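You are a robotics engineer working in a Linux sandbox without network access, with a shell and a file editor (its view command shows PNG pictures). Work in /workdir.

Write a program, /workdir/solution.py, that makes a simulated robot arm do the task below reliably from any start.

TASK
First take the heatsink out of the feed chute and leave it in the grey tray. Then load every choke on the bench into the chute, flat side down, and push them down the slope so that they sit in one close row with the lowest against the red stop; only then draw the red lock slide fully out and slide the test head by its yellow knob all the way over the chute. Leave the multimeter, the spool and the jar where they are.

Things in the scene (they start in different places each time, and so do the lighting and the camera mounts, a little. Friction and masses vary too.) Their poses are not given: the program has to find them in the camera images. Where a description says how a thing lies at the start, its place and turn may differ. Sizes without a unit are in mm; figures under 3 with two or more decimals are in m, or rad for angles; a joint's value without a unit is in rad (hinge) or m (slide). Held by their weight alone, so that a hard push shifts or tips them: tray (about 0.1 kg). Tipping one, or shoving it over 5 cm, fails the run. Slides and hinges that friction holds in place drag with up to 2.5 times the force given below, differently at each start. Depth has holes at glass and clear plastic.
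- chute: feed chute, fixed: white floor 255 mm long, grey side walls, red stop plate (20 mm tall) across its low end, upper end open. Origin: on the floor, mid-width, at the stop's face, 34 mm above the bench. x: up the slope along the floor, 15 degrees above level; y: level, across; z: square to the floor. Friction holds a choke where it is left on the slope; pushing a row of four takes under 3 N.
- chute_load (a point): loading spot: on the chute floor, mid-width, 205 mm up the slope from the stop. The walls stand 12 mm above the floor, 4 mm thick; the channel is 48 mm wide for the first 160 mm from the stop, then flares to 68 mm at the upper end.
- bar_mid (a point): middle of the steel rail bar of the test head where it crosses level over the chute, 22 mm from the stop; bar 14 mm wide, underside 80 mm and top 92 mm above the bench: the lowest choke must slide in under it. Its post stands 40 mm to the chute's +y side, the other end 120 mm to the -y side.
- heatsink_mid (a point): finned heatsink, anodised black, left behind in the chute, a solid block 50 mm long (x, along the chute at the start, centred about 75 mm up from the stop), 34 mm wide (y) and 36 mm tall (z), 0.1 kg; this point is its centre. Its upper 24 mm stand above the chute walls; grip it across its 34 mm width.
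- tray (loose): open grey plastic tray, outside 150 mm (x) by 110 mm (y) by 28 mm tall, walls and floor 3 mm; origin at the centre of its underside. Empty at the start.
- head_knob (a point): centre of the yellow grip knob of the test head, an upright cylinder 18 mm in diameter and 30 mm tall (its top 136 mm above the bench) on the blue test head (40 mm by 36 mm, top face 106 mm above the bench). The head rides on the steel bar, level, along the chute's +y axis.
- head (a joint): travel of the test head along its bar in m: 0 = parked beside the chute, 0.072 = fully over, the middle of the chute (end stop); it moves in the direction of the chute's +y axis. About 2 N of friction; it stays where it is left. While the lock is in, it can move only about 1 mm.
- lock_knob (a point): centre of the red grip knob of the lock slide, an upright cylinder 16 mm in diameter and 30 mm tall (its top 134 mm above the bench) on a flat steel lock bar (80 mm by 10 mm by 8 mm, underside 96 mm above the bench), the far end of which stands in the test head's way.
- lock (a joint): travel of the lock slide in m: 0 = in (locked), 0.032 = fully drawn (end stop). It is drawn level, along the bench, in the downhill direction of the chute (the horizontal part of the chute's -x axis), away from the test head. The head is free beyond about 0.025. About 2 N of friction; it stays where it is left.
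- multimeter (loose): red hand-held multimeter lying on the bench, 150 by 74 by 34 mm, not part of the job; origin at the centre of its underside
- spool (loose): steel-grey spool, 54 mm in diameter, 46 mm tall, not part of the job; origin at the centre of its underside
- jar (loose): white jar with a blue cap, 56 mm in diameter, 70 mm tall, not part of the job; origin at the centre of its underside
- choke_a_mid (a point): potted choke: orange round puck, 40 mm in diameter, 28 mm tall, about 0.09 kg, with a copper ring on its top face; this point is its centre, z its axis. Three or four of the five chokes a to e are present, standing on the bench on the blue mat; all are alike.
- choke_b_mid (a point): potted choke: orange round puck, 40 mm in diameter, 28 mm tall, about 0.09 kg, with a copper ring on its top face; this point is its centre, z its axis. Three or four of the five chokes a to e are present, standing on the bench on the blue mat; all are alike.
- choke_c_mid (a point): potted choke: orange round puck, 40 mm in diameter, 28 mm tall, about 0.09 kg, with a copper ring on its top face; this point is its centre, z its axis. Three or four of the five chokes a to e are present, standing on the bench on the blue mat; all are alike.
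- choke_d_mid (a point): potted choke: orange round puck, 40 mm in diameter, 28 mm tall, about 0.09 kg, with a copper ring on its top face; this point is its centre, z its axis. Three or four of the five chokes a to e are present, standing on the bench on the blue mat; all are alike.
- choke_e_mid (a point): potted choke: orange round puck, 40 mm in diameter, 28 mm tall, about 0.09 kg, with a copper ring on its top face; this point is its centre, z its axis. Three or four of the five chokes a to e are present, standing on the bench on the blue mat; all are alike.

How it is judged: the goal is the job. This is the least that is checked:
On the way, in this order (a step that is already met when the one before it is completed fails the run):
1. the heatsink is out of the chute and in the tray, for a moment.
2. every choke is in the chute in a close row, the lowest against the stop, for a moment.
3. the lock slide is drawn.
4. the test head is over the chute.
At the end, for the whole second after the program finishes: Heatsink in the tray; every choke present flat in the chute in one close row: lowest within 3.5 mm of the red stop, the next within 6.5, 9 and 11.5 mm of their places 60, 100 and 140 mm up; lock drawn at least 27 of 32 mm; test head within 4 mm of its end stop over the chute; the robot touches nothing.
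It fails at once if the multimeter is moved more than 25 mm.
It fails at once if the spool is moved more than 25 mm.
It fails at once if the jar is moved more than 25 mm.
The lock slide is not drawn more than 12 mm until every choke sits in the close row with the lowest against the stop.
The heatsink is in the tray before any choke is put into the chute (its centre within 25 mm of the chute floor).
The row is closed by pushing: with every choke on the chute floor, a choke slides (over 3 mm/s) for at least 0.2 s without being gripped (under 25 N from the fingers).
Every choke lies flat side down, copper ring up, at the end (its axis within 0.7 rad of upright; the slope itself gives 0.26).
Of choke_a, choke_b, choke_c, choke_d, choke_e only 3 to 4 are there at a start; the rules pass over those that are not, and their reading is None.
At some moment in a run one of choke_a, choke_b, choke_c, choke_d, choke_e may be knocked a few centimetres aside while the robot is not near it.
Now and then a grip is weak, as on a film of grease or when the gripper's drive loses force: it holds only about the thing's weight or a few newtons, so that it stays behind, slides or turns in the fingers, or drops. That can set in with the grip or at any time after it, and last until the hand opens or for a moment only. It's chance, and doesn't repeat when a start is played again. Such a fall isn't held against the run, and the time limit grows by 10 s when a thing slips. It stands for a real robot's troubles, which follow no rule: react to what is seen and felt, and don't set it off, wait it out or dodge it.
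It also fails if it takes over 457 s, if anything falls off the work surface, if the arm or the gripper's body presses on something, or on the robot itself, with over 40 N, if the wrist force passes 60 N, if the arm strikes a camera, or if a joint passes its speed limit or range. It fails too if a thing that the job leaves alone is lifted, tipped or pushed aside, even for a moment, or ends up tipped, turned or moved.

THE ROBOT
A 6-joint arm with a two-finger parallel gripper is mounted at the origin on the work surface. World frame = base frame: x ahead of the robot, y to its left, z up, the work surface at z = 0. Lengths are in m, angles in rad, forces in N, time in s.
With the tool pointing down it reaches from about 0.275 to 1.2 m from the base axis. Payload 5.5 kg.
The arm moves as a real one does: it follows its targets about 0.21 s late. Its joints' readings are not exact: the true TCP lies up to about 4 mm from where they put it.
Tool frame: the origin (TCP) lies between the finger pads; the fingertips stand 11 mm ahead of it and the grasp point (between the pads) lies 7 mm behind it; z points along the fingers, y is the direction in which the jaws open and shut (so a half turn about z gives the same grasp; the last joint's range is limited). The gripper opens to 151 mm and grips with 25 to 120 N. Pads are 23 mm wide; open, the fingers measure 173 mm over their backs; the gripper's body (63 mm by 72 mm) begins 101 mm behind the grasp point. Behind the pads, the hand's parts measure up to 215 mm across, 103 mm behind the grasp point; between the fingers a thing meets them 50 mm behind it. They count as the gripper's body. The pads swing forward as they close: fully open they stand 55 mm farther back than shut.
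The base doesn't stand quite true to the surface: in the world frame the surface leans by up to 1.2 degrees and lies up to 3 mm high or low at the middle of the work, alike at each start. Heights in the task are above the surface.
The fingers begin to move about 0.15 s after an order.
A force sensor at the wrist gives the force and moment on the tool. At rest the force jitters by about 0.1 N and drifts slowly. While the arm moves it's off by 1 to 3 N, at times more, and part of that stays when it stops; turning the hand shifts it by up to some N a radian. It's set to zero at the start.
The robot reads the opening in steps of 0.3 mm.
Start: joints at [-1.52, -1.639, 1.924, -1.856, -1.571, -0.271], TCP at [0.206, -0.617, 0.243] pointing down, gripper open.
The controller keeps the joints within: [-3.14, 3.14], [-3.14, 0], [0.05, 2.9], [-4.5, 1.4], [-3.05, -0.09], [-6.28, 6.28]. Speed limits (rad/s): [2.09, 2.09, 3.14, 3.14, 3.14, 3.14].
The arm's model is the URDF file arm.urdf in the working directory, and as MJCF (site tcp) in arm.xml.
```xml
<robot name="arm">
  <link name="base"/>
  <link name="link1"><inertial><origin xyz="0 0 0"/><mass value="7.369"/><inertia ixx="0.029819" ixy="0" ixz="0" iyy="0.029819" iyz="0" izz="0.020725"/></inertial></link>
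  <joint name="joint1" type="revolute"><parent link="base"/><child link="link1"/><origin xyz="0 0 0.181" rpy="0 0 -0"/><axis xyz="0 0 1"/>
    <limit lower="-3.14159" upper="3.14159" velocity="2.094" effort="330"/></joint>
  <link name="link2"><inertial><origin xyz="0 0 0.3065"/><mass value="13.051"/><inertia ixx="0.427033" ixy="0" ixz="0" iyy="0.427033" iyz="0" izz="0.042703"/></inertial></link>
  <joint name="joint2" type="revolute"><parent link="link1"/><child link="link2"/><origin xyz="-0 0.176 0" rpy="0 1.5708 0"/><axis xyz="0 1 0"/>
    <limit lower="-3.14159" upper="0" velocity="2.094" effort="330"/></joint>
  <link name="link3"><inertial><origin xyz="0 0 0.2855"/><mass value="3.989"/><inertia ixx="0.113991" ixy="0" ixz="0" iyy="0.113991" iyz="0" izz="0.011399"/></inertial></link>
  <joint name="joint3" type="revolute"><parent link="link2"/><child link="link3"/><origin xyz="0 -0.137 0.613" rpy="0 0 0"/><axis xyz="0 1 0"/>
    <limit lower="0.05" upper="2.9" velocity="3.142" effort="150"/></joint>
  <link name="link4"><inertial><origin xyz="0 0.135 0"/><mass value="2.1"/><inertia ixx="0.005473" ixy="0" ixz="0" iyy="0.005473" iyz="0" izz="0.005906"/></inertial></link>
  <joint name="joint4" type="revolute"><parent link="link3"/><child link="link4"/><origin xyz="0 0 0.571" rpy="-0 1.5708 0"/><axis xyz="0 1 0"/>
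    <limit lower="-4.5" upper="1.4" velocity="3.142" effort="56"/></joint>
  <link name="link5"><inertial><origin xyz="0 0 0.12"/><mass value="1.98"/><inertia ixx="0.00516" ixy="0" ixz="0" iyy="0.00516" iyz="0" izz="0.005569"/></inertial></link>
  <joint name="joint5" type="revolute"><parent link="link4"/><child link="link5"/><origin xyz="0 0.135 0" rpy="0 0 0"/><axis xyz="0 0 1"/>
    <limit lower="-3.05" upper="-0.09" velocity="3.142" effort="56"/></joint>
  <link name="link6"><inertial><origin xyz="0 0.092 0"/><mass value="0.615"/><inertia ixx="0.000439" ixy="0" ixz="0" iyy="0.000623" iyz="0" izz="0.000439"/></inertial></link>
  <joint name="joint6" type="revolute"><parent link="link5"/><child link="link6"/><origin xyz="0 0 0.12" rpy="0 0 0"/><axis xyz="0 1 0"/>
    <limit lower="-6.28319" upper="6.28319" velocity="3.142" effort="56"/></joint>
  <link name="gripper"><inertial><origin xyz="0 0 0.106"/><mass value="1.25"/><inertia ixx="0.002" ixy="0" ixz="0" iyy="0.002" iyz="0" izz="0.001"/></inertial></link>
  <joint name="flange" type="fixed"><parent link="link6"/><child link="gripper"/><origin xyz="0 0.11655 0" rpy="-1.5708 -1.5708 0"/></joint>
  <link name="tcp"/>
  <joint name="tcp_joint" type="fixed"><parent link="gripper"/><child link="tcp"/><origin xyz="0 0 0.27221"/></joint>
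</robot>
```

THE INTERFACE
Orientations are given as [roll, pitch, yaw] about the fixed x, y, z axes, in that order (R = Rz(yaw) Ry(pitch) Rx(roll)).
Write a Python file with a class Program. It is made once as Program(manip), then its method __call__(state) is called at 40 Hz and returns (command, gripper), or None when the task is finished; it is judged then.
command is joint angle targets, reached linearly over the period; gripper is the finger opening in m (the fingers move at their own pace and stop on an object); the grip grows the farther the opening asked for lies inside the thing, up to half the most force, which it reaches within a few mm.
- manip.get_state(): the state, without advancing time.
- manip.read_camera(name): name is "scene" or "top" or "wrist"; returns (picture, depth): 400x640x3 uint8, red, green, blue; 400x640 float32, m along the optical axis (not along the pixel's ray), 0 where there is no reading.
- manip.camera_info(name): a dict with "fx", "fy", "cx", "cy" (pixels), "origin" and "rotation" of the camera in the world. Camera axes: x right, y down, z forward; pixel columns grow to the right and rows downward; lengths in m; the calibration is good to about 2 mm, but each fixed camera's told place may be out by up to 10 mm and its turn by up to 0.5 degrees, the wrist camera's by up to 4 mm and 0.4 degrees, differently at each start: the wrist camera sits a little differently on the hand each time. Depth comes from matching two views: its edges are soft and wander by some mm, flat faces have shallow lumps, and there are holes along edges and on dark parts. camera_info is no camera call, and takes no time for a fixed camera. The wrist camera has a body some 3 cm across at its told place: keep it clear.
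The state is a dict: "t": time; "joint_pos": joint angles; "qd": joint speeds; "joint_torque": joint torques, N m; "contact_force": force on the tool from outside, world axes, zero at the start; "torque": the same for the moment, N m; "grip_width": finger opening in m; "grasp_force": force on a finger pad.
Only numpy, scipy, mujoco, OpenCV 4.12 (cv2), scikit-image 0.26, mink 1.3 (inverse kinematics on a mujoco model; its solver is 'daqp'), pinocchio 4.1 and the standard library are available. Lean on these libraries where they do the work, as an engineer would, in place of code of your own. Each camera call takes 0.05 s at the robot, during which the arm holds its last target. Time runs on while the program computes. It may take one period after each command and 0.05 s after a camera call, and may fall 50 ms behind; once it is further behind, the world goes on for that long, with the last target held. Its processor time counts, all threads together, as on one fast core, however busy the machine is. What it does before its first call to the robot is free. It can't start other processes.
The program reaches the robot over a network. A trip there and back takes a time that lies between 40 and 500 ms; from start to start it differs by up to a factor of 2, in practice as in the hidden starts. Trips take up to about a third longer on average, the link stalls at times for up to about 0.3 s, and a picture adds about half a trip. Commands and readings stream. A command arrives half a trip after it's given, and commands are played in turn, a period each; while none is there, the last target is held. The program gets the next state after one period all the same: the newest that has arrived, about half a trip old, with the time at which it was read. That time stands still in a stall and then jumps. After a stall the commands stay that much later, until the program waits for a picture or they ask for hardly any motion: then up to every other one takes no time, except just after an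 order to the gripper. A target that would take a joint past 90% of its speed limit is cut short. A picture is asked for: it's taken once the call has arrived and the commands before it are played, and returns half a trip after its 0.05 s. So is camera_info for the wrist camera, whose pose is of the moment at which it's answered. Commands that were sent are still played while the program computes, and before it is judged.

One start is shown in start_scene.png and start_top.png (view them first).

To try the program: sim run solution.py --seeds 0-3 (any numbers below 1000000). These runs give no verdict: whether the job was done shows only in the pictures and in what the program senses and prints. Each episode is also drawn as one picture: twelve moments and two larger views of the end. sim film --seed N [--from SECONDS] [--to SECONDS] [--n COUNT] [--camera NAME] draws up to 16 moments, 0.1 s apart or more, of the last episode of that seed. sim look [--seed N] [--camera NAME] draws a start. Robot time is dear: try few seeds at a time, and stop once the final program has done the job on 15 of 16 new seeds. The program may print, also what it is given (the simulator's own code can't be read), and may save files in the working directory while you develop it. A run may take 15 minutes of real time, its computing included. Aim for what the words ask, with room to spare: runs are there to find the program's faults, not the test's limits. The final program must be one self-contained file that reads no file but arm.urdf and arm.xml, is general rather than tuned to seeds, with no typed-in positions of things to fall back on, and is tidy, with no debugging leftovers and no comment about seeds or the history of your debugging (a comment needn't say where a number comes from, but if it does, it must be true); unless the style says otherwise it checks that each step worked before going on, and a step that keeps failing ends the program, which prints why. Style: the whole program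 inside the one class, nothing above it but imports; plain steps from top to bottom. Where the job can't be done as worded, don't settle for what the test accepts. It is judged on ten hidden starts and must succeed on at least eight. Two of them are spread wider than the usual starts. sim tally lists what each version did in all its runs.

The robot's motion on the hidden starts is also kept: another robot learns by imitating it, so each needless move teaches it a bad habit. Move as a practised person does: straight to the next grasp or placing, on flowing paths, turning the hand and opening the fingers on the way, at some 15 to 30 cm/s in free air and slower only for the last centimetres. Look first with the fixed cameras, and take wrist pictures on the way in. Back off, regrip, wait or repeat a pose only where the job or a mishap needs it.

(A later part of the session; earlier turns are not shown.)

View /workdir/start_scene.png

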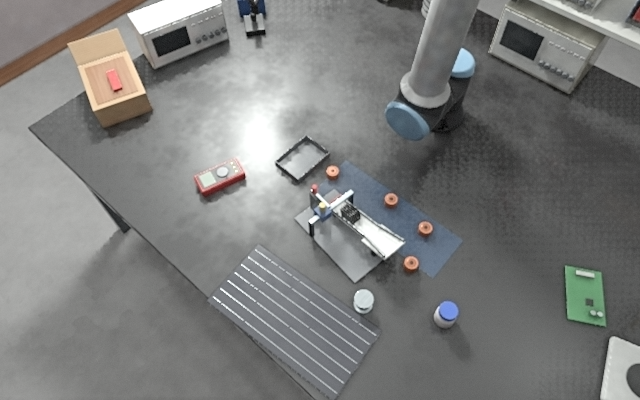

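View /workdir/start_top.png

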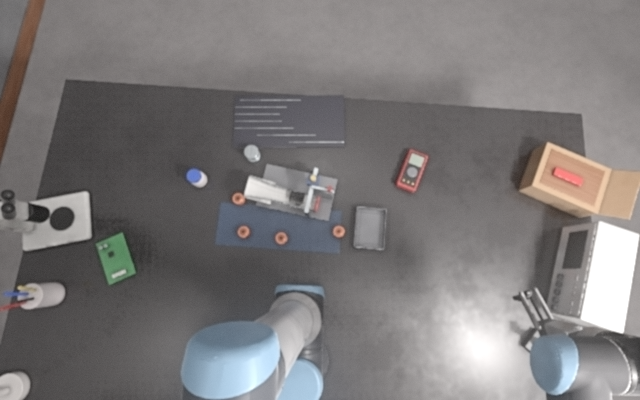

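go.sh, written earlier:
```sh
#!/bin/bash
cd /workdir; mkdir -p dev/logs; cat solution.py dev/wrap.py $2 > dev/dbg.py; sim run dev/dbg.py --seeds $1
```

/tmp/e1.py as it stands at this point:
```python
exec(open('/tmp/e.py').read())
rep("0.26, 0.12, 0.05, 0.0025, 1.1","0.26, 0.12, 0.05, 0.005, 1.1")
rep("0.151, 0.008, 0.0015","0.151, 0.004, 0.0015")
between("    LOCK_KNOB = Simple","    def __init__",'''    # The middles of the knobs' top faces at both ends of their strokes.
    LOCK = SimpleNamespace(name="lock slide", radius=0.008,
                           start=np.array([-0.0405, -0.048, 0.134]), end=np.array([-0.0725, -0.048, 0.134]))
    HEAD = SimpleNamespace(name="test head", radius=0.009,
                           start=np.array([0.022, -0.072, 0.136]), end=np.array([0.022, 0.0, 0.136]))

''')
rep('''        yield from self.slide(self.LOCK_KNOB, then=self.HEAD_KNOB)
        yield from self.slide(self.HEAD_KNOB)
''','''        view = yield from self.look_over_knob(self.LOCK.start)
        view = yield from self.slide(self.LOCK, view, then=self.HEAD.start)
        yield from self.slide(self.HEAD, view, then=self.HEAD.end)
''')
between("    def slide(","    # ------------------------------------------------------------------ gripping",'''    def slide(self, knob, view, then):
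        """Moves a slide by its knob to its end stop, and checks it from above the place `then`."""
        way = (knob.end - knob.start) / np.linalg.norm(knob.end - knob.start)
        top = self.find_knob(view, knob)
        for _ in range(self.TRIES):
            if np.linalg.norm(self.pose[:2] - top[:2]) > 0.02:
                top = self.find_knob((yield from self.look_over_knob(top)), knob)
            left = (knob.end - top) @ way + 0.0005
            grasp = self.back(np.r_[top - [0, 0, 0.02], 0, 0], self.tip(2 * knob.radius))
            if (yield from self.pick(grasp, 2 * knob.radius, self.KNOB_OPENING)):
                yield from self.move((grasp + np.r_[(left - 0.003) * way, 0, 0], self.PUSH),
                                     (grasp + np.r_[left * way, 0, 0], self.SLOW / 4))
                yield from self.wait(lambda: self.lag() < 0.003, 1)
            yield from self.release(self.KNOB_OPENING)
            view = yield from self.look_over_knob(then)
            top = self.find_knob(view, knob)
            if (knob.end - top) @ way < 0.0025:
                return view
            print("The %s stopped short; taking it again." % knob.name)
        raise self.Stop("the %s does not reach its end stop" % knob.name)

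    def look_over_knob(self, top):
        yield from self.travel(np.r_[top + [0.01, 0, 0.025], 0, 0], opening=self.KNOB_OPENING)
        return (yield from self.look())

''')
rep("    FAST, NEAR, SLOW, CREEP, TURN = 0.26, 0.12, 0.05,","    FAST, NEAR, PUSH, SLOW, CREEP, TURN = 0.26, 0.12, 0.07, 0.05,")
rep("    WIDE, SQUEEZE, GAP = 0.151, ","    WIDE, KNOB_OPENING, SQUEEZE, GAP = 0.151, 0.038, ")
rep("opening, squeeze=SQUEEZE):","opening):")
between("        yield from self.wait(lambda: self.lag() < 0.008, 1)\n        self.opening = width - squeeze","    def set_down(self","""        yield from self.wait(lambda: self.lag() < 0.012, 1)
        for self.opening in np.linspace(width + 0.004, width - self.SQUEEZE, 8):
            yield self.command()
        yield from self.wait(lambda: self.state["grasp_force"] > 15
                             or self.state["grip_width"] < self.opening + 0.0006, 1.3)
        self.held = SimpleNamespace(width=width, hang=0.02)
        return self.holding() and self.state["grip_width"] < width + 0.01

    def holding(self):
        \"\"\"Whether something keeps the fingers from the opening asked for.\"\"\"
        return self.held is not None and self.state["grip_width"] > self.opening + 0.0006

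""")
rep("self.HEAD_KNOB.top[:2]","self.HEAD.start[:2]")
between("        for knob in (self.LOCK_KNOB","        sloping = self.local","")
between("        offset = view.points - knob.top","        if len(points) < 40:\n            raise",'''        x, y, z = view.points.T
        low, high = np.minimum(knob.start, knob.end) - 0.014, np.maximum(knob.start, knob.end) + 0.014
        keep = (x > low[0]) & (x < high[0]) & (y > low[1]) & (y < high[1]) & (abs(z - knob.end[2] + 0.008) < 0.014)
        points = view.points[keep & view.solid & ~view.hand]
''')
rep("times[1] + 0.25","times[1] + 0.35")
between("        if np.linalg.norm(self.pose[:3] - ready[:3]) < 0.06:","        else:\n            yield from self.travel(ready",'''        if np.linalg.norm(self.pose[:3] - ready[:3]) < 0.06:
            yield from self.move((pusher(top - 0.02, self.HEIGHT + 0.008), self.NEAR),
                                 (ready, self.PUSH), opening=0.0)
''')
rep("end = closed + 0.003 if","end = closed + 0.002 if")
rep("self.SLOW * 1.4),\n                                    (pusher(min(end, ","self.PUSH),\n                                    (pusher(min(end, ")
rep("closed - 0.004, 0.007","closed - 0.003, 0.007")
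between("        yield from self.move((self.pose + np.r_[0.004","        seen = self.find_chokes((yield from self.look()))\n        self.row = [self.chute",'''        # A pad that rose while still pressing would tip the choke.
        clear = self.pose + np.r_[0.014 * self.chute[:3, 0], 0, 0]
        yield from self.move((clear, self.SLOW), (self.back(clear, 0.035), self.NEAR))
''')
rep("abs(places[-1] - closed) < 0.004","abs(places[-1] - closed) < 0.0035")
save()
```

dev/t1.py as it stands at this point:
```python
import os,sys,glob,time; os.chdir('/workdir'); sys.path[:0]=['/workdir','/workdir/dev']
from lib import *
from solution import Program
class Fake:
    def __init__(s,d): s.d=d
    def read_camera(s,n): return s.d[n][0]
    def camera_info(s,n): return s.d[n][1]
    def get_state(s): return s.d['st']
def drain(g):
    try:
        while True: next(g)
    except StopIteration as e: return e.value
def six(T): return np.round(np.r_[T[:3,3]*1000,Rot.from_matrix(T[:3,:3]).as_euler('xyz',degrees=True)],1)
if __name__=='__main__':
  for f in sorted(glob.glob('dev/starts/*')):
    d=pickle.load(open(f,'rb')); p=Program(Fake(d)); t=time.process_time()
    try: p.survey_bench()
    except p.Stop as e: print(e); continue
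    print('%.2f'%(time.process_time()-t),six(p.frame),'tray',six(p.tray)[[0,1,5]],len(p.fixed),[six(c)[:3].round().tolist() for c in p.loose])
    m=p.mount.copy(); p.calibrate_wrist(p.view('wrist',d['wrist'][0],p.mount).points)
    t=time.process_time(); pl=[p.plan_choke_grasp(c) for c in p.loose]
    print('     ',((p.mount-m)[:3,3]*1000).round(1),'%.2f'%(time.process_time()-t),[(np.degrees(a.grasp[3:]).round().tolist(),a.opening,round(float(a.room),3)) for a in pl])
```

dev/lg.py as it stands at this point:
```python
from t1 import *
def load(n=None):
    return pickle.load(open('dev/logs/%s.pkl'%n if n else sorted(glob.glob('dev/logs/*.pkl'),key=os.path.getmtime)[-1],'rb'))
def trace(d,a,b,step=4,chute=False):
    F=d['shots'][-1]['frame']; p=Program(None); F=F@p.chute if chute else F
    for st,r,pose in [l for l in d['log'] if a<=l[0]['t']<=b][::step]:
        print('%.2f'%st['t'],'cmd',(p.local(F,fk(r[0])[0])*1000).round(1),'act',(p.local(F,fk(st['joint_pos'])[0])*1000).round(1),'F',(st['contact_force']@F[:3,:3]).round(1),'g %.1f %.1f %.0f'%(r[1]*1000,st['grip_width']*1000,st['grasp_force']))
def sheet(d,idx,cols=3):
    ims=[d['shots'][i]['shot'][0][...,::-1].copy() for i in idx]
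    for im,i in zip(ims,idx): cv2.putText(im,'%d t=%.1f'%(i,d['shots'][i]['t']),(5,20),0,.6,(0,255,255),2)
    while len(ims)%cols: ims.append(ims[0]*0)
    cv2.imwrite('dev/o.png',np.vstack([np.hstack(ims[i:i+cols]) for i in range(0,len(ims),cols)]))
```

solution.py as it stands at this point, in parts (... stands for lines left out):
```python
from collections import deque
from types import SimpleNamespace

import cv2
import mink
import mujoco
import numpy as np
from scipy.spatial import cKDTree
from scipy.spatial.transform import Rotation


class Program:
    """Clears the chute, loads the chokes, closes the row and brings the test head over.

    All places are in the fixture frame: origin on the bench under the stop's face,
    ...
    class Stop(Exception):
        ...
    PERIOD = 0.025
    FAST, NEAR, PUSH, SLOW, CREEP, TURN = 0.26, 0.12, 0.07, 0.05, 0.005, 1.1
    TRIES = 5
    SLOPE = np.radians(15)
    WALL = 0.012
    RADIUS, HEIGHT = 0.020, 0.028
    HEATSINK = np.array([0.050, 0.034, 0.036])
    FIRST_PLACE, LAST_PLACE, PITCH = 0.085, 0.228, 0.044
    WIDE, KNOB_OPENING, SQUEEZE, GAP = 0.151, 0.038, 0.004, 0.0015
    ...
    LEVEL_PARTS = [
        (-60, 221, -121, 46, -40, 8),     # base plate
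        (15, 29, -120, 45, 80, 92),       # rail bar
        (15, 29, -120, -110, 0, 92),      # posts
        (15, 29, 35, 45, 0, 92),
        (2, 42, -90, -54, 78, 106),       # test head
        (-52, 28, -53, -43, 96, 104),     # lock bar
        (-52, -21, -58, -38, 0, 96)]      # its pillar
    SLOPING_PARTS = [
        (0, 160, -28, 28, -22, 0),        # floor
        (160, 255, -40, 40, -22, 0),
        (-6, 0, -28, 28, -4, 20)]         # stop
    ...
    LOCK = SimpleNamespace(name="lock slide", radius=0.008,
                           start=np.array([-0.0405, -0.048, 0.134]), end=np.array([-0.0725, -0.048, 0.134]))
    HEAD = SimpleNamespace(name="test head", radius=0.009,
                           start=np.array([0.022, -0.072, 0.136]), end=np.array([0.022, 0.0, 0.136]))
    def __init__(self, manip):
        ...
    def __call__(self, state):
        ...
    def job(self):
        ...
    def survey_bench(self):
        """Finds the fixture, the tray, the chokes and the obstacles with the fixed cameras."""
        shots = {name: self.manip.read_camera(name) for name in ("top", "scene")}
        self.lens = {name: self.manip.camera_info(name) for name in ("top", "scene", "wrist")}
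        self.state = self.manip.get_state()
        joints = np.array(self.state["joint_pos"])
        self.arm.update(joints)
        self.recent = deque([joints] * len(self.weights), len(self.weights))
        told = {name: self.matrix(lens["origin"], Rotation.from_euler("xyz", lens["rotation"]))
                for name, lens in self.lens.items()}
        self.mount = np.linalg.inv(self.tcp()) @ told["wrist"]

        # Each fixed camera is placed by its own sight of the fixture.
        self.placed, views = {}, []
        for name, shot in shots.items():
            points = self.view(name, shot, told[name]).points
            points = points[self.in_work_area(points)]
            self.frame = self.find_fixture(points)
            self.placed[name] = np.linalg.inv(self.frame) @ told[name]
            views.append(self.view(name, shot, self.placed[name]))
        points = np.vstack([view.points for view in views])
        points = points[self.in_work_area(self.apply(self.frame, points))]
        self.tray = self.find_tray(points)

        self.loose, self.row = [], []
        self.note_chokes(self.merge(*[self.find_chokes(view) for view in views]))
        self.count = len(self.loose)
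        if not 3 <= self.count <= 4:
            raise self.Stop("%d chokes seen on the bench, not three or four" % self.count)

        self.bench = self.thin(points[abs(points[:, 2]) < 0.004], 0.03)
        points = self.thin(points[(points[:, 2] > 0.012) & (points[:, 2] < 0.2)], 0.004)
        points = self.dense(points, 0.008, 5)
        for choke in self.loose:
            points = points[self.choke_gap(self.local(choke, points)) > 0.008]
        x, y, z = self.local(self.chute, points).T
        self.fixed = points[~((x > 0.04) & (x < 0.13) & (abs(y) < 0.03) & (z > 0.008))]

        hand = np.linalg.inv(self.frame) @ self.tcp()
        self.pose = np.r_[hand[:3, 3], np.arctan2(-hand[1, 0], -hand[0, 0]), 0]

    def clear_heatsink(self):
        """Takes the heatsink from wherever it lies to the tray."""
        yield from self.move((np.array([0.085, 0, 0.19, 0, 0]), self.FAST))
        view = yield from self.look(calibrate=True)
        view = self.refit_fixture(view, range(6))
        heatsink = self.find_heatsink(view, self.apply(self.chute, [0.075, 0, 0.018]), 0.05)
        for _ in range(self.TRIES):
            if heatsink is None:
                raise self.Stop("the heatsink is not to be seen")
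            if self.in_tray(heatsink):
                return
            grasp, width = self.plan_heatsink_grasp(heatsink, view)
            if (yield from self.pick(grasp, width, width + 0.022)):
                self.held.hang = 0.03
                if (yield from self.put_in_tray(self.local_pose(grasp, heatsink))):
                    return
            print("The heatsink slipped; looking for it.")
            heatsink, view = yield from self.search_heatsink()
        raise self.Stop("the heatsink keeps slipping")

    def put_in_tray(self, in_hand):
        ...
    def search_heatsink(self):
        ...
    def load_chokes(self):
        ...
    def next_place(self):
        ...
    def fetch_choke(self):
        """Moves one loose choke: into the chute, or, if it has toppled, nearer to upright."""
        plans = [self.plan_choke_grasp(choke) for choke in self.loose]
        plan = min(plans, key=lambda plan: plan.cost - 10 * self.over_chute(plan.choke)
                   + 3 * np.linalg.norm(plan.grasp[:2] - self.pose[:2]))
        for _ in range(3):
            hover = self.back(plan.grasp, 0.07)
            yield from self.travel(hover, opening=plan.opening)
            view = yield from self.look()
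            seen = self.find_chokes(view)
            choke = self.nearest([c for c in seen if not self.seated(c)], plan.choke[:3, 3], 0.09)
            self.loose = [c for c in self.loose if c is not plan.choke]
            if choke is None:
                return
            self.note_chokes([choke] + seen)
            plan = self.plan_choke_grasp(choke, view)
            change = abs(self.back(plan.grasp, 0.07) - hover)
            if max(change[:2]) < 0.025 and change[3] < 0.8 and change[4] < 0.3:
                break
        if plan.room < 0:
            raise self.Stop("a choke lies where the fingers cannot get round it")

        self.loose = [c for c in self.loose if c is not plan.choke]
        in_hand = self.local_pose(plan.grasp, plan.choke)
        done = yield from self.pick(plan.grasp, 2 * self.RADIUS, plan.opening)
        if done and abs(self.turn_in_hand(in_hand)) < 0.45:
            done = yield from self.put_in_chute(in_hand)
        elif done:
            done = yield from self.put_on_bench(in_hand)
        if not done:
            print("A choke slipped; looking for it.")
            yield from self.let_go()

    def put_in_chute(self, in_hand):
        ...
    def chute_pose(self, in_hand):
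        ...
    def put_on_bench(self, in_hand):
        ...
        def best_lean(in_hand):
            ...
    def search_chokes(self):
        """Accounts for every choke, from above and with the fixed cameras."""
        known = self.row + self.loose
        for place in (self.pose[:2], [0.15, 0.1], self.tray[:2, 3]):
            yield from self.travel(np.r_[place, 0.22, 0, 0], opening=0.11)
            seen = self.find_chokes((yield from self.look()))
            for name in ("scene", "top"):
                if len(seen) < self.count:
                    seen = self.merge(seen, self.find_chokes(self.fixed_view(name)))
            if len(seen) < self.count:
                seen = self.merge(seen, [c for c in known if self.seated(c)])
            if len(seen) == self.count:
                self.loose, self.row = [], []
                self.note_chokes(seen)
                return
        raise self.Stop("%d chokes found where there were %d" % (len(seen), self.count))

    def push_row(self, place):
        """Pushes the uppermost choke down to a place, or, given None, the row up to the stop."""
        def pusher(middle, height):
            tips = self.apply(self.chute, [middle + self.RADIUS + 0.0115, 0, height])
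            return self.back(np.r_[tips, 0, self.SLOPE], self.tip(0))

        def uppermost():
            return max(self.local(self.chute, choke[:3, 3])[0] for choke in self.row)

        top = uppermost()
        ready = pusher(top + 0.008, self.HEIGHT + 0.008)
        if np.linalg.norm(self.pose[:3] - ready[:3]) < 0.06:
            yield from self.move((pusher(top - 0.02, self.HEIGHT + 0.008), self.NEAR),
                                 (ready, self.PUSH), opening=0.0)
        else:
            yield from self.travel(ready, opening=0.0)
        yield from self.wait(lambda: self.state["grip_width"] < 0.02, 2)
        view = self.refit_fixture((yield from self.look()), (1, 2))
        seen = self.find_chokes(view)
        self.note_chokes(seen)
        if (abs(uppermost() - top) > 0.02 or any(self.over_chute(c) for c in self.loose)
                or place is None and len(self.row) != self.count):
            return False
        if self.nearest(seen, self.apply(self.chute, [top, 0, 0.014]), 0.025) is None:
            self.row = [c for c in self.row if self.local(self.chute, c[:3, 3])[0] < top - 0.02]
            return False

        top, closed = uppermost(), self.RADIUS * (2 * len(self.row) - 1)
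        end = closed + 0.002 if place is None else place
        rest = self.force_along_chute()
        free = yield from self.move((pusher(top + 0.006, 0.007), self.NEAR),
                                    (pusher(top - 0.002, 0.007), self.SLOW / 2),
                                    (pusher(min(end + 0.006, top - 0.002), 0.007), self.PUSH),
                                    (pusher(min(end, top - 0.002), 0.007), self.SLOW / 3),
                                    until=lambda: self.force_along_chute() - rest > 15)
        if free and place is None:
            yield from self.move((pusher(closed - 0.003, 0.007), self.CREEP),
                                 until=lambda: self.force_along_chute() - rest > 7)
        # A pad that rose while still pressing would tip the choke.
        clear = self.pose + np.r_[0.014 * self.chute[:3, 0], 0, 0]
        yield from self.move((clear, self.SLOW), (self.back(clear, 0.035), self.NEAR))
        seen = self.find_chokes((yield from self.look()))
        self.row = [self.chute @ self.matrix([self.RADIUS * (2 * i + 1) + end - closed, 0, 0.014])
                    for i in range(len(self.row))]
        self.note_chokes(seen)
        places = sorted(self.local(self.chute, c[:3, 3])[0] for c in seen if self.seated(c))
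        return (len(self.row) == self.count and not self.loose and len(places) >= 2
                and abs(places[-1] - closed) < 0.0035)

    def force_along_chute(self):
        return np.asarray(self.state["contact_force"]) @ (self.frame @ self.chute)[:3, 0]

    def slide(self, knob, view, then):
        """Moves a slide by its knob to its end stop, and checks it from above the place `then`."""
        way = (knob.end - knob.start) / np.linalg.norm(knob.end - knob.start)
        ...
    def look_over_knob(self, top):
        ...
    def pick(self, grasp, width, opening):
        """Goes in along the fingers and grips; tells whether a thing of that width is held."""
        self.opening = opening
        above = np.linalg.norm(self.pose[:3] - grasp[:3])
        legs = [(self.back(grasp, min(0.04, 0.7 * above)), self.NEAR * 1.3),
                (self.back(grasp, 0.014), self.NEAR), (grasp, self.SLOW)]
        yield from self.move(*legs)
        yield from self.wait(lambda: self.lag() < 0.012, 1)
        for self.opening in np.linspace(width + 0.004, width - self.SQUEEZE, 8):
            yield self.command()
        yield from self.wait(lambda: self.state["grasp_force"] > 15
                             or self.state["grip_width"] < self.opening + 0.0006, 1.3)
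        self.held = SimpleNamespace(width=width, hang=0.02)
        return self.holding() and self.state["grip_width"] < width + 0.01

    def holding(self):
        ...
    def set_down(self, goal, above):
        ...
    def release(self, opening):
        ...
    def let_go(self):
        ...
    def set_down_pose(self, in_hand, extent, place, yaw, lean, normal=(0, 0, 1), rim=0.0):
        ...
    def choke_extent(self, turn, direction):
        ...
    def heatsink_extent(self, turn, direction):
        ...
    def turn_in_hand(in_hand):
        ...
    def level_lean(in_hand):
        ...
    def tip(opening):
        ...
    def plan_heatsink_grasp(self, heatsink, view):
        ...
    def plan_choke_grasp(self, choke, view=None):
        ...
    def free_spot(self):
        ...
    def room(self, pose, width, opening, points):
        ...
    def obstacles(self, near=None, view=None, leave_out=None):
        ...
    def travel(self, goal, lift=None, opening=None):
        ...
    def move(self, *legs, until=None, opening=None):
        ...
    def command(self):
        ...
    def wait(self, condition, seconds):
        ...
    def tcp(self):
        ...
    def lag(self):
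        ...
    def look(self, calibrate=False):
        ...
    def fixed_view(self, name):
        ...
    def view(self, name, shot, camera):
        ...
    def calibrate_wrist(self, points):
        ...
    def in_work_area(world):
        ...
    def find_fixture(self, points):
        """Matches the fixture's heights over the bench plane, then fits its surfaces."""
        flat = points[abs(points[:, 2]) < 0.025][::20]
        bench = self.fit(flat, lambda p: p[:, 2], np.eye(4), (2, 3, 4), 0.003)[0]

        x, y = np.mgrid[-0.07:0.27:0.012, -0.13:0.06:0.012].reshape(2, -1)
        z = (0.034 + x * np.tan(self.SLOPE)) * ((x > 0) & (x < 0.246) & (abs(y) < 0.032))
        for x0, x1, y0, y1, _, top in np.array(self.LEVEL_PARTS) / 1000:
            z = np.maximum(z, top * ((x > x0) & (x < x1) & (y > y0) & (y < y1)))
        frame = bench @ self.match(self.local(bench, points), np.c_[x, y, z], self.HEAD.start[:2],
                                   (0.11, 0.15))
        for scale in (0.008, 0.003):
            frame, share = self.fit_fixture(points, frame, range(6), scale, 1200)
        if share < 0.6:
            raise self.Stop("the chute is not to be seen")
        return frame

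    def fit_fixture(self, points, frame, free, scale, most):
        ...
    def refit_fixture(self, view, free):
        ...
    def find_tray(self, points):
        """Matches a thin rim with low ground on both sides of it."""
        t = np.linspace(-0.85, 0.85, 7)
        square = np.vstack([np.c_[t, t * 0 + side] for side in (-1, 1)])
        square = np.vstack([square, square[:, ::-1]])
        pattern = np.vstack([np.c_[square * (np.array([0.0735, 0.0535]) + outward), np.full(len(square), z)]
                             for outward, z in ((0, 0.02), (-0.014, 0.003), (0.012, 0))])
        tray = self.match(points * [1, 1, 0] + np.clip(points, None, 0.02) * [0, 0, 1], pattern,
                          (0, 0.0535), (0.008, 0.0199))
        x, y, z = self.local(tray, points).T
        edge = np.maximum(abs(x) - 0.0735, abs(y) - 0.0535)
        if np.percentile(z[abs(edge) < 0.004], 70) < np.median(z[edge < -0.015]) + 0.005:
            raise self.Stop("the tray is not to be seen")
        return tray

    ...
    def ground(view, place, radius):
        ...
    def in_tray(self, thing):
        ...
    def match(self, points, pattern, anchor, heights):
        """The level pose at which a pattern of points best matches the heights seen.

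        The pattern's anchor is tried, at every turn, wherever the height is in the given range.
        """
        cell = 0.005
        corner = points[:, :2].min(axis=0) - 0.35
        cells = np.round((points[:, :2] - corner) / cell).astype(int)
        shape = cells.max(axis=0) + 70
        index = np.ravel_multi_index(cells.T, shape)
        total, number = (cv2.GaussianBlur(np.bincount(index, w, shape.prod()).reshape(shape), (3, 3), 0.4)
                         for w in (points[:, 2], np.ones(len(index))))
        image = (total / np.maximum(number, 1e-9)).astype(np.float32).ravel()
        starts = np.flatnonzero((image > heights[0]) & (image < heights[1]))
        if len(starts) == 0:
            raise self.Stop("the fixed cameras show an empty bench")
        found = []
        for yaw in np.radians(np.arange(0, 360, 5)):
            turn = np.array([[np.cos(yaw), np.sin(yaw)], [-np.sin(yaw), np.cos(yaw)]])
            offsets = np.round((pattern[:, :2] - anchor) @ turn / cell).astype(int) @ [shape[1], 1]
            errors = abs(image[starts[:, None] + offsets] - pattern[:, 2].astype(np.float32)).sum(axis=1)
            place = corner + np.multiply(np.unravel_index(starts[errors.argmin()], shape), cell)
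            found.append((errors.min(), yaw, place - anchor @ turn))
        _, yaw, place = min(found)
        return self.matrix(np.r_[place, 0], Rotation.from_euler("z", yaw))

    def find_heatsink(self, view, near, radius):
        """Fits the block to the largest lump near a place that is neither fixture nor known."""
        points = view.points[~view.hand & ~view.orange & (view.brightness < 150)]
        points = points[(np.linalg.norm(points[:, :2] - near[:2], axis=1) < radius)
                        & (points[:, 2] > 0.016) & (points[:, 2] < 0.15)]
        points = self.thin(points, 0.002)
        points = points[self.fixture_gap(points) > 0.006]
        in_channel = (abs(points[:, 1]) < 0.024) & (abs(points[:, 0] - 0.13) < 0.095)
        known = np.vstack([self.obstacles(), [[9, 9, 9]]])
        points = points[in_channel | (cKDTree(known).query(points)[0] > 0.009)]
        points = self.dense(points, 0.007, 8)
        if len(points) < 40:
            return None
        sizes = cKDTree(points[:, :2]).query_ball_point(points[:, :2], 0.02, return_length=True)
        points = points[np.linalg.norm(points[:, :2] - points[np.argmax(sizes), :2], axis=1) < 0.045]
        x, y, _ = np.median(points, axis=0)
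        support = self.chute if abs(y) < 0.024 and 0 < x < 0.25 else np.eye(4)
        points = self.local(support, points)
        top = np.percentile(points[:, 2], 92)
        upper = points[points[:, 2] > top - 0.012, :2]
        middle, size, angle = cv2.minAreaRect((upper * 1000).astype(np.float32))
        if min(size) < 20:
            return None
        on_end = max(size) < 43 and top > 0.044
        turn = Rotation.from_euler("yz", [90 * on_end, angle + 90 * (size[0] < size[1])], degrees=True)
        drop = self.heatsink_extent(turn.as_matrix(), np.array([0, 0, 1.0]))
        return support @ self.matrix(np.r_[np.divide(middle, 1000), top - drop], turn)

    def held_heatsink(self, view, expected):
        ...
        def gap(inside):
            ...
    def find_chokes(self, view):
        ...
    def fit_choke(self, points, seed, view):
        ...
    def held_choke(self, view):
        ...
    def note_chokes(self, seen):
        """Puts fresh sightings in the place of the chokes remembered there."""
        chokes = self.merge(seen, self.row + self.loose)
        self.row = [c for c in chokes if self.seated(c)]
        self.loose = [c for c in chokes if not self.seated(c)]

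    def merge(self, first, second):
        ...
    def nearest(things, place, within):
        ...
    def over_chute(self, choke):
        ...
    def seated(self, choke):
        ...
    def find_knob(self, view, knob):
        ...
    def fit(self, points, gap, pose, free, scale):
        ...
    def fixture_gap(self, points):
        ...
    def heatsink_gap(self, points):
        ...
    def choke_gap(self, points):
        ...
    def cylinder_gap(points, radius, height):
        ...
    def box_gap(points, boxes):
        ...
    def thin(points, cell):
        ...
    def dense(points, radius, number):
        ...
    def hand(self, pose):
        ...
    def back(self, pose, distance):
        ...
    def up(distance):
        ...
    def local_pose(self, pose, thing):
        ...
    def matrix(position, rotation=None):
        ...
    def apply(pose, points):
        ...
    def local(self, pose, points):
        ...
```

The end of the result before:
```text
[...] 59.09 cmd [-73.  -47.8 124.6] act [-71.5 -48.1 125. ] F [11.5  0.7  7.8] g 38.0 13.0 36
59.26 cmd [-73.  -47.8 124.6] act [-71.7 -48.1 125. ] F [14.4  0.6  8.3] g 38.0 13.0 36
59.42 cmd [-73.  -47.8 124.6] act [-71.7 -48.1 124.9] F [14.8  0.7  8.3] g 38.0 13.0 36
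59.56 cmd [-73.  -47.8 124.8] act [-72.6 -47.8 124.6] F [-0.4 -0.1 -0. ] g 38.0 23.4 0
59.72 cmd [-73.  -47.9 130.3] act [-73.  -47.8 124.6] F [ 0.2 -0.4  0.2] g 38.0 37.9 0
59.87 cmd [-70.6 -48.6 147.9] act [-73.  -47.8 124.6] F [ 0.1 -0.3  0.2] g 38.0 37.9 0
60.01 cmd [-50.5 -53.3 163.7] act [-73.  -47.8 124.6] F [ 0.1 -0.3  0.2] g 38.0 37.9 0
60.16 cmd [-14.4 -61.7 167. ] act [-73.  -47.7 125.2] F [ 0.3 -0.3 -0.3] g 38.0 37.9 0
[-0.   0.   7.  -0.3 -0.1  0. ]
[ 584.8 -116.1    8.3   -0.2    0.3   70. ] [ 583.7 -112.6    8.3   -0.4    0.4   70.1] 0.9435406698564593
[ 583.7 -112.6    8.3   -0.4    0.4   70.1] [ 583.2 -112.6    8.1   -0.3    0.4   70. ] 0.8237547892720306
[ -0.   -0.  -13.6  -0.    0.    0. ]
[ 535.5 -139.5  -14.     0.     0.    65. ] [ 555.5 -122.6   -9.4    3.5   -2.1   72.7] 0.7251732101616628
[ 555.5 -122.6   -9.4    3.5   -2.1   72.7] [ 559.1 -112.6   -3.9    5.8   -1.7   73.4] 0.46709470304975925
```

```bash
cd /workdir; cat > /tmp/e1.py <<'E'
exec(open('/tmp/e.py').read())
rep("(0.11, 0.15))","(0.075, 0.15))")
rep('''        flat = points[abs(points[:, 2]) < 0.025][::20]
        bench = self.fit(flat, lambda p: p[:, 2], np.eye(4), (2, 3, 4), 0.003)[0]
''','''        bench = self.matrix(np.median(points[::20], axis=0))
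        bench = self.fit(points[::40], lambda p: p[:, 2], bench, (2, 3, 4), 0.004)[0]
''')
rep("[-0.0405, -0.048, 0.134]","[-0.042, -0.048, 0.134]")
rep("[-0.0725, -0.048, 0.134]","[-0.0715, -0.048, 0.134]")
rep("@ way + 0.0005","@ way + 0.0003")
rep('''        for scale in (0.008, 0.003):
''','''        for scale in (0.012, 0.006, 0.003):
''')
rep("range(6), scale, 1200)","range(6), scale, 900)")
save()
E
python /tmp/e1.py; cd dev; cat > t4.py <<'E'
from lg import *
sets=[pickle.load(open(f,'rb')) for f in sorted(glob.glob('dev/starts/*'))]
for f in sorted(glob.glob('dev/logs/*.pkl')):
    d=pickle.load(open(f,'rb')); e={s['name']:(s['shot'],d['attrs']['lens'][s['name']]) for s in d['shots'][:2]}; e['wrist']=sets[0]['wrist']; e['st']=sets[0]['st']; sets.append(e)
for d in sets:
    p=Program(Fake(d)); f=p.fit_fixture; L=[]
    def g(*a):
        r=f(*a); L.append((a[1],r[0],r[1])); return r
    p.fit_fixture=g
    try: p.survey_bench()
    except p.Stop as e: print(e); continue
    print([(np.abs(six(np.linalg.inv(L[i][0])@L[i+2][1]))[[0,1,5]].tolist(),round(float(L[i+2][2]),2)) for i in (0,3)],p.count,six(p.tray)[:2],len(p.fixed))
E
python t4.py
```

```text
[([1.0, 1.5, 3.6], 0.88), ([4.5, 0.1, 1.6], 0.8)] 3 [-162.3  102.4] 5493
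[([1.9, 2.5, 0.0], 0.82), ([11.7, 8.4, 0.5], 0.77)] 3 [-167.7  155.6] 5928
[([2.7, 3.3, 0.4], 0.83), ([16.4, 6.0, 1.6], 0.8)] 4 [-246.5   58.5] 5823
[([2.4, 2.5, 2.7], 0.86), ([13.0, 8.9, 1.3], 0.81)] 3 [-244.9   79.4] 6026
[([2.3, 3.8, 0.1], 0.84), ([14.1, 2.2, 1.1], 0.83)] 3 [-189.3   75.4] 5596
[([0.6, 0.6, 3.6], 0.86), ([3.4, 5.7, 0.0], 0.79)] 3 [-112.6  150.6] 5827
[([4.6, 0.0, 3.1], 0.84), ([14.4, 8.0, 3.0], 0.8)] 4 [-224.9  -10.3] 5815
[([0.1, 1.9, 0.7], 0.85), ([21.7, 9.9, 2.2], 0.79)] 4 [-182.7   18.2] 6201
[([0.7, 2.6, 0.5], 0.86), ([12.3, 8.4, 0.0], 0.81)] 3 [-215.4  142.2] 6198
[([0.7, 4.0, 0.8], 0.84), ([1.7, 1.0, 1.2], 0.78)] 3 [-164.   163.5] 5617
[([1.3, 4.1, 1.5], 0.83), ([15.1, 5.8, 0.5], 0.83)] 3 [-250.    24.6] 5709
[([4.2, 0.1, 1.7], 0.83), ([23.3, 11.0, 7.3], 0.8)] 4 [-172.9   26. ] 5610
[([0.9, 5.7, 0.8], 0.85), ([32.2, 10.4, 4.0], 0.79)] 3 [-241.1   87.8] 6164
[([0.9, 2.7, 3.1], 0.85), ([35.7, 9.9, 4.3], 0.79)] 3 [-163.1  100.2] 5568
[([2.5, 2.7, 0.3], 0.84), ([24.3, 11.9, 6.8], 0.77)] 4 [-243.4   67.6] 5716
[([4.1, 3.2, 0.1], 0.8), ([16.6, 8.1, 1.1], 0.76)] 3 [-168.   159.8] 5806
[([3.1, 2.8, 2.8], 0.86), ([12.9, 7.5, 1.9], 0.82)] 3 [-244.2   77.9] 6010
[([2.2, 3.6, 0.1], 0.84), ([25.9, 3.6, 0.7], 0.81)] 3 [-191.    74.3] 5576
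```

```bash
cd /workdir; cat > /tmp/e1.py <<'E'
exec(open('/tmp/e.py').read())
between("        index = np.ravel_multi","        starts = np.flat",'''        image = np.full(shape, -1, np.float32)
        np.maximum.at(image, tuple(cells.T), points[:, 2].astype(np.float32))
        image = np.where(image > -1, image, cv2.dilate(image, None)).clip(0).ravel()
''')
rep("(0.075, 0.15))","(0.1, 0.15))")
rep("(0.008, 0.0199)","(0.011, 0.021)")
rep('''        points = np.vstack([view.points for view in views])
        points = points[self.in_work_area(self.apply(self.frame, points))]
''','''        points = views[0].points[self.in_work_area(self.apply(self.frame, views[0].points))]
''')
rep('''        points = self.dense(points, 0.008, 5)
''','''        points = self.dense(points, 0.009, 4)
''')
rep('''        known = np.vstack([self.obstacles(), [[9, 9, 9]]])
        points = points[in_channel | (cKDTree(known).query(points)[0] > 0.009)]
''','''        known = self.obstacles()
        beside = cKDTree(known[:, :2]).query(points[:, :2], 12, distance_upper_bound=0.012)[1]
        points = points[in_channel | (points[:, 2] > np.r_[known[:, 2], 0][beside].max(axis=1) + 0.008)]
''')
save()
E
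python /tmp/e1.py; cd dev; python t4.py
```

```text
[([1.0, 1.5, 3.6], 0.88), ([0.5, 1.6, 1.5], 0.81)] 3 [-160.4  100.9] 2672
[([1.9, 2.5, 0.0], 0.82), ([0.6, 0.1, 0.5], 0.76)] 3 [-166.6  156.6] 2795
[([2.7, 3.3, 0.4], 0.83), ([2.5, 3.7, 1.2], 0.79)] 4 [-248.7   57.5] 2693
[([1.4, 9.5, 2.3], 0.86), ([3.9, 5.7, 3.5], 0.81)] 3 [-243.1   73.2] 2771
[([5.8, 0.4, 0.3], 0.85), ([0.1, 8.0, 1.1], 0.82)] 3 [-191.9   72.9] 2627
[([0.6, 0.6, 3.6], 0.86), ([0.9, 5.7, 5.0], 0.8)] 3 [-112.6  152. ] 2677
[([1.7, 2.5, 1.9], 0.84), ([3.0, 4.2, 3.0], 0.8)] 4 [-222.8  -14.5] 2667
[([0.1, 1.9, 0.7], 0.85), ([3.3, 2.9, 2.4], 0.79)] 4 [-183.7   16.8] 2705
[([5.4, 3.0, 0.5], 0.86), ([3.7, 6.9, 5.0], 0.8)] 3 [-213.3  143.6] 2764
[([0.7, 4.0, 0.8], 0.84), ([1.7, 1.0, 1.2], 0.78)] 3 [-162.9  164.8] 2560
[([3.8, 5.1, 1.5], 0.82), ([0.9, 2.8, 0.6], 0.81)] 3 [-250.5   20.6] 2626
[([2.2, 2.6, 1.9], 0.85), ([2.0, 1.6, 2.5], 0.8)] 4 [-172.1   25.6] 2665
[([2.3, 0.5, 0.9], 0.83), ([0.8, 2.8, 4.0], 0.8)] 3 [-239.4   89.9] 2967
[([1.3, 1.8, 3.2], 0.87), ([4.0, 2.7, 0.8], 0.8)] 3 [-161.  101.] 2649
[([2.5, 2.7, 0.3], 0.84), ([0.3, 2.1, 1.4], 0.78)] 4 [-242.9   61.5] 2576
[([4.1, 3.2, 0.1], 0.8), ([1.0, 0.5, 0.9], 0.76)] 3 [-164.   155.2] 2724
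[([4.5, 9.1, 2.2], 0.86), ([2.6, 4.4, 2.9], 0.81)] 3 [-244.    77.6] 2834
[([2.2, 3.6, 0.1], 0.84), ([2.0, 3.3, 0.6], 0.79)] 3 [-191.2   74.3] 2629
```

```bash
cd /workdir; cat > /tmp/e1.py <<'E'
exec(open('/tmp/e.py').read())
rep('''        yield from self.slide(self.HEAD, view, then=self.HEAD.end)
''','''        view = yield from self.slide(self.HEAD, view, then=self.HEAD.end)
        if self.row_has_opened(view):
            print("The row has come apart; closing it again.")
            yield from self.load_chokes()
''')
between("            seen = self.find_chokes(view)\n            choke = self.nearest([c for","        if plan.room < 0:",'''            seen = [c for c in self.find_chokes(view) if self.over_chute(plan.choke) or not self.over_chute(c)]
            self.note_chokes(seen)
            self.forget(plan.choke)
            choke = self.nearest([c for c in seen if not self.seated(c)], plan.choke[:3, 3], 0.09)
            if choke is None:
                return
            plan = self.plan_choke_grasp(choke, view)
            change = abs(self.back(plan.grasp, 0.07) - hover)
            if np.hypot(*change[:2]) < 0.06 and (change[4] < 0.3 and change[3] < 1.6 or choke[2, 2] > 0.95):
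                break
''')
rep("        self.loose = [c for c in self.loose if c is not plan.choke]\n","        self.forget(plan.choke)\n")
between('        chokes = self.merge(seen, self.row + self.loose)','    def merge','''        known = self.row + self.loose
        if seen and known:
            distances = cdist([c[:3, 3] for c in seen], [c[:3, 3] for c in known])
            rows, columns = linear_sum_assignment(np.sqrt(np.minimum(distances, 0.09)))
            known = [c for i, c in enumerate(known) if i not in columns[distances[rows, columns] < 0.09]]
        self.row = [c for c in seen + known if self.seated(c)]
        self.loose = [c for c in seen + known if not self.seated(c)]

    def forget(self, choke):
        self.loose = [c for c in self.loose if c is not choke]

''')
rep("from scipy.spatial import cKDTree\n","from scipy.optimize import linear_sum_assignment\nfrom scipy.spatial import cKDTree\nfrom scipy.spatial.distance import cdist\n")
rep('''    def force_along_chute''','''    def row_has_opened(self, view):
        seen = [c for c in self.find_chokes(view) if self.seated(c)]
        closed = self.RADIUS * (2 * self.count - 1)
        self.note_chokes(seen)
        return any(self.local(self.chute, c[:3, 3])[0] > closed + 0.007 for c in seen)

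    def force_along_chute''')
between("        above = np.linalg.norm(self.pose","        yield from self.wait(lambda: self.lag() < 0.012",'''        x, y, z = self.local(self.hand(grasp), self.pose[:3])
        lined_up = np.hypot(x, y) < 0.012 and abs(grasp[3:] - self.pose[3:]).max() < 0.15
        yield from self.move((self.back(grasp, -z * (0.6 if lined_up else 0.9)), self.NEAR * 1.3),
                             (self.back(grasp, 0.014), self.NEAR * 1.3), (grasp, self.SLOW))
''')
rep("np.array([0.085, 0, 0.19, 0, 0])","np.array([0.075, 0, 0.19, 0, 0])")
save()
E
python /tmp/e1.py; cat > dev/sum.sh <<'E'
cd /workdir; for f in $(ls -t dev/logs/*.txt | head -$1|tac); do echo "$(basename $f) held: $(grep ' held ' $f | sed 's/.*held //' | tr '\n' ' ')"; grep -B1 "pushed" $f | cut -c1-260; grep "lock\|head" $f | tr '\n' ' '; echo; tail -1 $f | cut -c1-250; done
E
dev/go.sh 2,5-9 2>&1 | grep -v drawn; bash dev/sum.sh 6
```

```text
seed 2: ran (80.29 s, 0.93 s of it while the program computed)
  peaks (forces smoothed over 0.04 s; joint_speed as a share of its limit): {'wrist_N': 25.64, 'joint_speed': 0.28}
  printed:
    Done: heatsink in the tray, 4 chokes in a row, test head over.
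    /workdir/dev/logs/2240884
seed 5: ran (69.13 s, 0.7 s of it while the program computed)
  peaks (forces smoothed over 0.04 s; joint_speed as a share of its limit): {'wrist_N': 23.38, 'joint_speed': 0.3}
  printed:
    Done: heatsink in the tray, 3 chokes in a row, test head over.
    /workdir/dev/logs/2240727
seed 6: ran (85.87 s, 0.6 s of it while the program computed)
  peaks (forces smoothed over 0.04 s; joint_speed as a share of its limit): {'wrist_N': 20.38, 'joint_speed': 0.3}
  printed:
    Done: heatsink in the tray, 4 chokes in a row, test head over.
    /workdir/dev/logs/2241001
seed 7: ran (71.94 s, 0.95 s of it while the program computed)
  peaks (forces smoothed over 0.04 s; joint_speed as a share of its limit): {'wrist_N': 27.04, 'joint_speed': 0.29}
  printed:
    Done: heatsink in the tray, 4 chokes in a row, test head over.
    /workdir/dev/logs/2240837
seed 8: ran (66.32 s, 0.52 s of it while the program computed)
  peaks (forces smoothed over 0.04 s; joint_speed as a share of its limit): {'wrist_N': 24.65, 'joint_speed': 0.24}
  printed:
    Done: heatsink in the tray, 3 chokes in a row, test head over.
    /workdir/dev/logs/2242092
seed 9: ran (65.22 s, 0.73 s of it while the program computed)
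  peaks (forces smoothed over 0.04 s; joint_speed as a share of its limit): {'wrist_N': 25.08, 'joint_speed': 0.25}
  printed:
    Done: heatsink in the tray, 3 chokes in a row, test head over.
    /workdir/dev/logs/2242260
6 run
2240727.txt held: [0.1, 0.5, 9.7, 0.01, -0.0, -1.0] [-0.4, 0.5, 9.2, 0.0, -0.0, -1.0] [-0.3, 0.5, 9.8, -0.0, 0.01, -1.0] 
52.5 chokes [['S', 67.2, -0.0, 14.1, 0.02, -0.0, 1.0], ['S', 19.3, -0.1, 14.1, -0.03, 0.0, 1.0], ['S', 100.9, -0.3, 14.1, 0.01, 0.01, 1.0]]
52.5 pushed True
55.0 lock slide [-39.9 -48.4 133.8] 61.2 lock slide [-73.2 -49.  134.2] 61.2 test head [ 22.4 -71.5 136.3] 67.5 test head [ 21.8  -0.3 135.5] 
67.5 chokes [['S', 99.8, 0.2, 14.1, -0.0, 0.01, 1.0], ['S', 61.7, 0.1, 14.2, 0.02, 0.01, 1.0]]
2240837.txt held: [0.2, -0.0, 9.3, 0.0, -0.0, -1.0] [-0.1, -0.2, 9.2, -0.01, 0.0, -1.0] [-0.4, -0.2, 9.5, -0.0, -0.01, -1.0] [-0.2, 0.1, 9.3, -0.0, -0.0, -1.0] 
56.8 chokes [['S', 59.6, 0.3, 14.5, -0.02, -0.0, 1.0], ['S', 104.2, 0.1, 14.6, 0.03, -0.01, 1.0], ['S', 140.4, -0.4, 14.6, 0.0, 0.0, 1.0]]
56.8 pushed True
59.2 lock slide [-40.6 -46.7 134.5] 64.7 lock slide [-73.2 -46.5 134.7] 64.7 test head [ 22.4 -70.2 136.9] 70.2 test head [ 22.3   0.6 136.4] 
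70.2 chokes [['S', 140.7, 0.8, 14.3, 0.0, -0.01, 1.0], ['S', 100.5, 1.1, 14.3, -0.01, -0.01, 1.0], ['S', 61.3, 1.6, 14.8, 0.05, -0.0, 1.0]]
2240884.txt held: [-0.2, 0.3, 9.7, 0.0, 0.01, -1.0] [-0.3, 0.6, 9.7, -0.0, -0.0, -1.0] [-0.4, 0.7, 9.6, 0.0, 0.0, -1.0] [-0.4, 0.7, 9.8, -0.0, -0.0, -1.0] 
62.9 chokes [['S', 60.0, 0.0, 13.9, 0.01, -0.01, 1.0], ['S', 105.6, 1.2, 13.9, 0.02, -0.0, 1.0], ['S', 140.5, 0.5, 13.9, -0.01, -0.01, 1.0]]
62.9 pushed True
65.7 lock slide [-41.5 -48.  133.6] 72.1 lock slide [-70.2 -49.8 134. ] 72.1 test head [ 22.7 -71.3 136.2] 78.6 test head [ 2.240e+01 -1.000e-01  1.355e+02] 
78.6 chokes [['S', 140.3, 0.3, 13.8, -0.02, 0.0, 1.0], ['S', 100.7, 0.8, 13.6, 0.0, 0.01, 1.0], ['S', 60.3, 2.2, 14.4, 0.09, 0.02, 1.0]]
2241001.txt held: [0.3, 0.5, 9.5, -0.0, 0.0, -1.0] [0.4, 0.6, 9.5, 0.0, 0.01, -1.0] [0.5, 0.4, 9.5, -0.0, -0.0, -1.0] [-0.0, 0.6, 9.3, 0.01, 0.0, -1.0] 
68.1 chokes [['S', 63.5, -1.2, 14.2, 0.03, -0.0, 1.0], ['S', 106.4, -0.1, 14.3, 0.02, -0.0, 1.0], ['S', 141.2, 0.1, 14.2, 0.01, 0.01, 1.0]]
68.1 pushed True
71.1 lock slide [-40.5 -47.7 134. ] 77.6 lock slide [-72.9 -48.  134.1] 77.6 test head [ 22.5 -70.9 136.3] 84.1 test head [ 22.5   0.5 136. ] 
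84.1 chokes [['S', 100.8, 0.8, 14.2, -0.0, -0.03, 1.0], ['S', 140.9, 1.0, 14.2, 0.01, -0.0, 1.0], ['S', 61.5, 0.0, 14.4, 0.03, 0.01, 1.0]]
2242092.txt held: [0.3, 0.4, 9.5, -0.0, -0.0, -1.0] [0.3, 0.1, 9.4, -0.01, 0.0, -1.0] [-0.1, 0.4, 9.6, -0.0, -0.0, -1.0] 
49.9 chokes [['S', 65.7, 0.8, 14.3, 0.01, 0.0, 1.0], ['S', 18.4, 0.5, 14.4, -0.04, -0.0, 1.0], ['S', 100.4, 0.7, 14.3, 0.01, 0.0, 1.0]]
49.9 pushed True
52.4 lock slide [-43.5 -47.9 134.3] 58.5 lock slide [-70.8 -47.2 134.7] 58.5 test head [ 22.3 -71.1 136.8] 64.7 test head [ 21.9   0.3 136. ] 
64.7 chokes [['S', 99.8, 0.2, 14.1, 0.0, -0.01, 1.0], ['S', 60.0, 1.4, 14.7, 0.07, -0.02, 1.0]]
2242260.txt held: [-0.2, 0.2, 9.5, -0.0, -0.01, -1.0] [0.0, -0.2, 9.6, 0.0, -0.01, -1.0] [-0.2, -0.1, 9.6, 0.0, 0.0, -1.0] 
49.1 chokes [['S', 63.9, 1.0, 13.8, 0.01, 0.0, 1.0], ['S', 18.9, 1.3, 13.9, -0.01, -0.0, 1.0], ['S', 101.0, -0.0, 13.8, -0.0, 0.0, 1.0]]
49.1 pushed True
51.6 lock slide [-43.2 -47.6 133.1] 57.5 lock slide [-73.  -47.6 133.8] 57.5 test head [ 22.5 -71.3 135.8] 63.6 test head [ 22.6   0.3 135.4] 
63.6 chokes [['S', 99.9, 0.7, 13.6, -0.02, 0.01, 1.0], ['S', 59.9, 1.4, 13.8, 0.03, -0.0, 1.0]]
```

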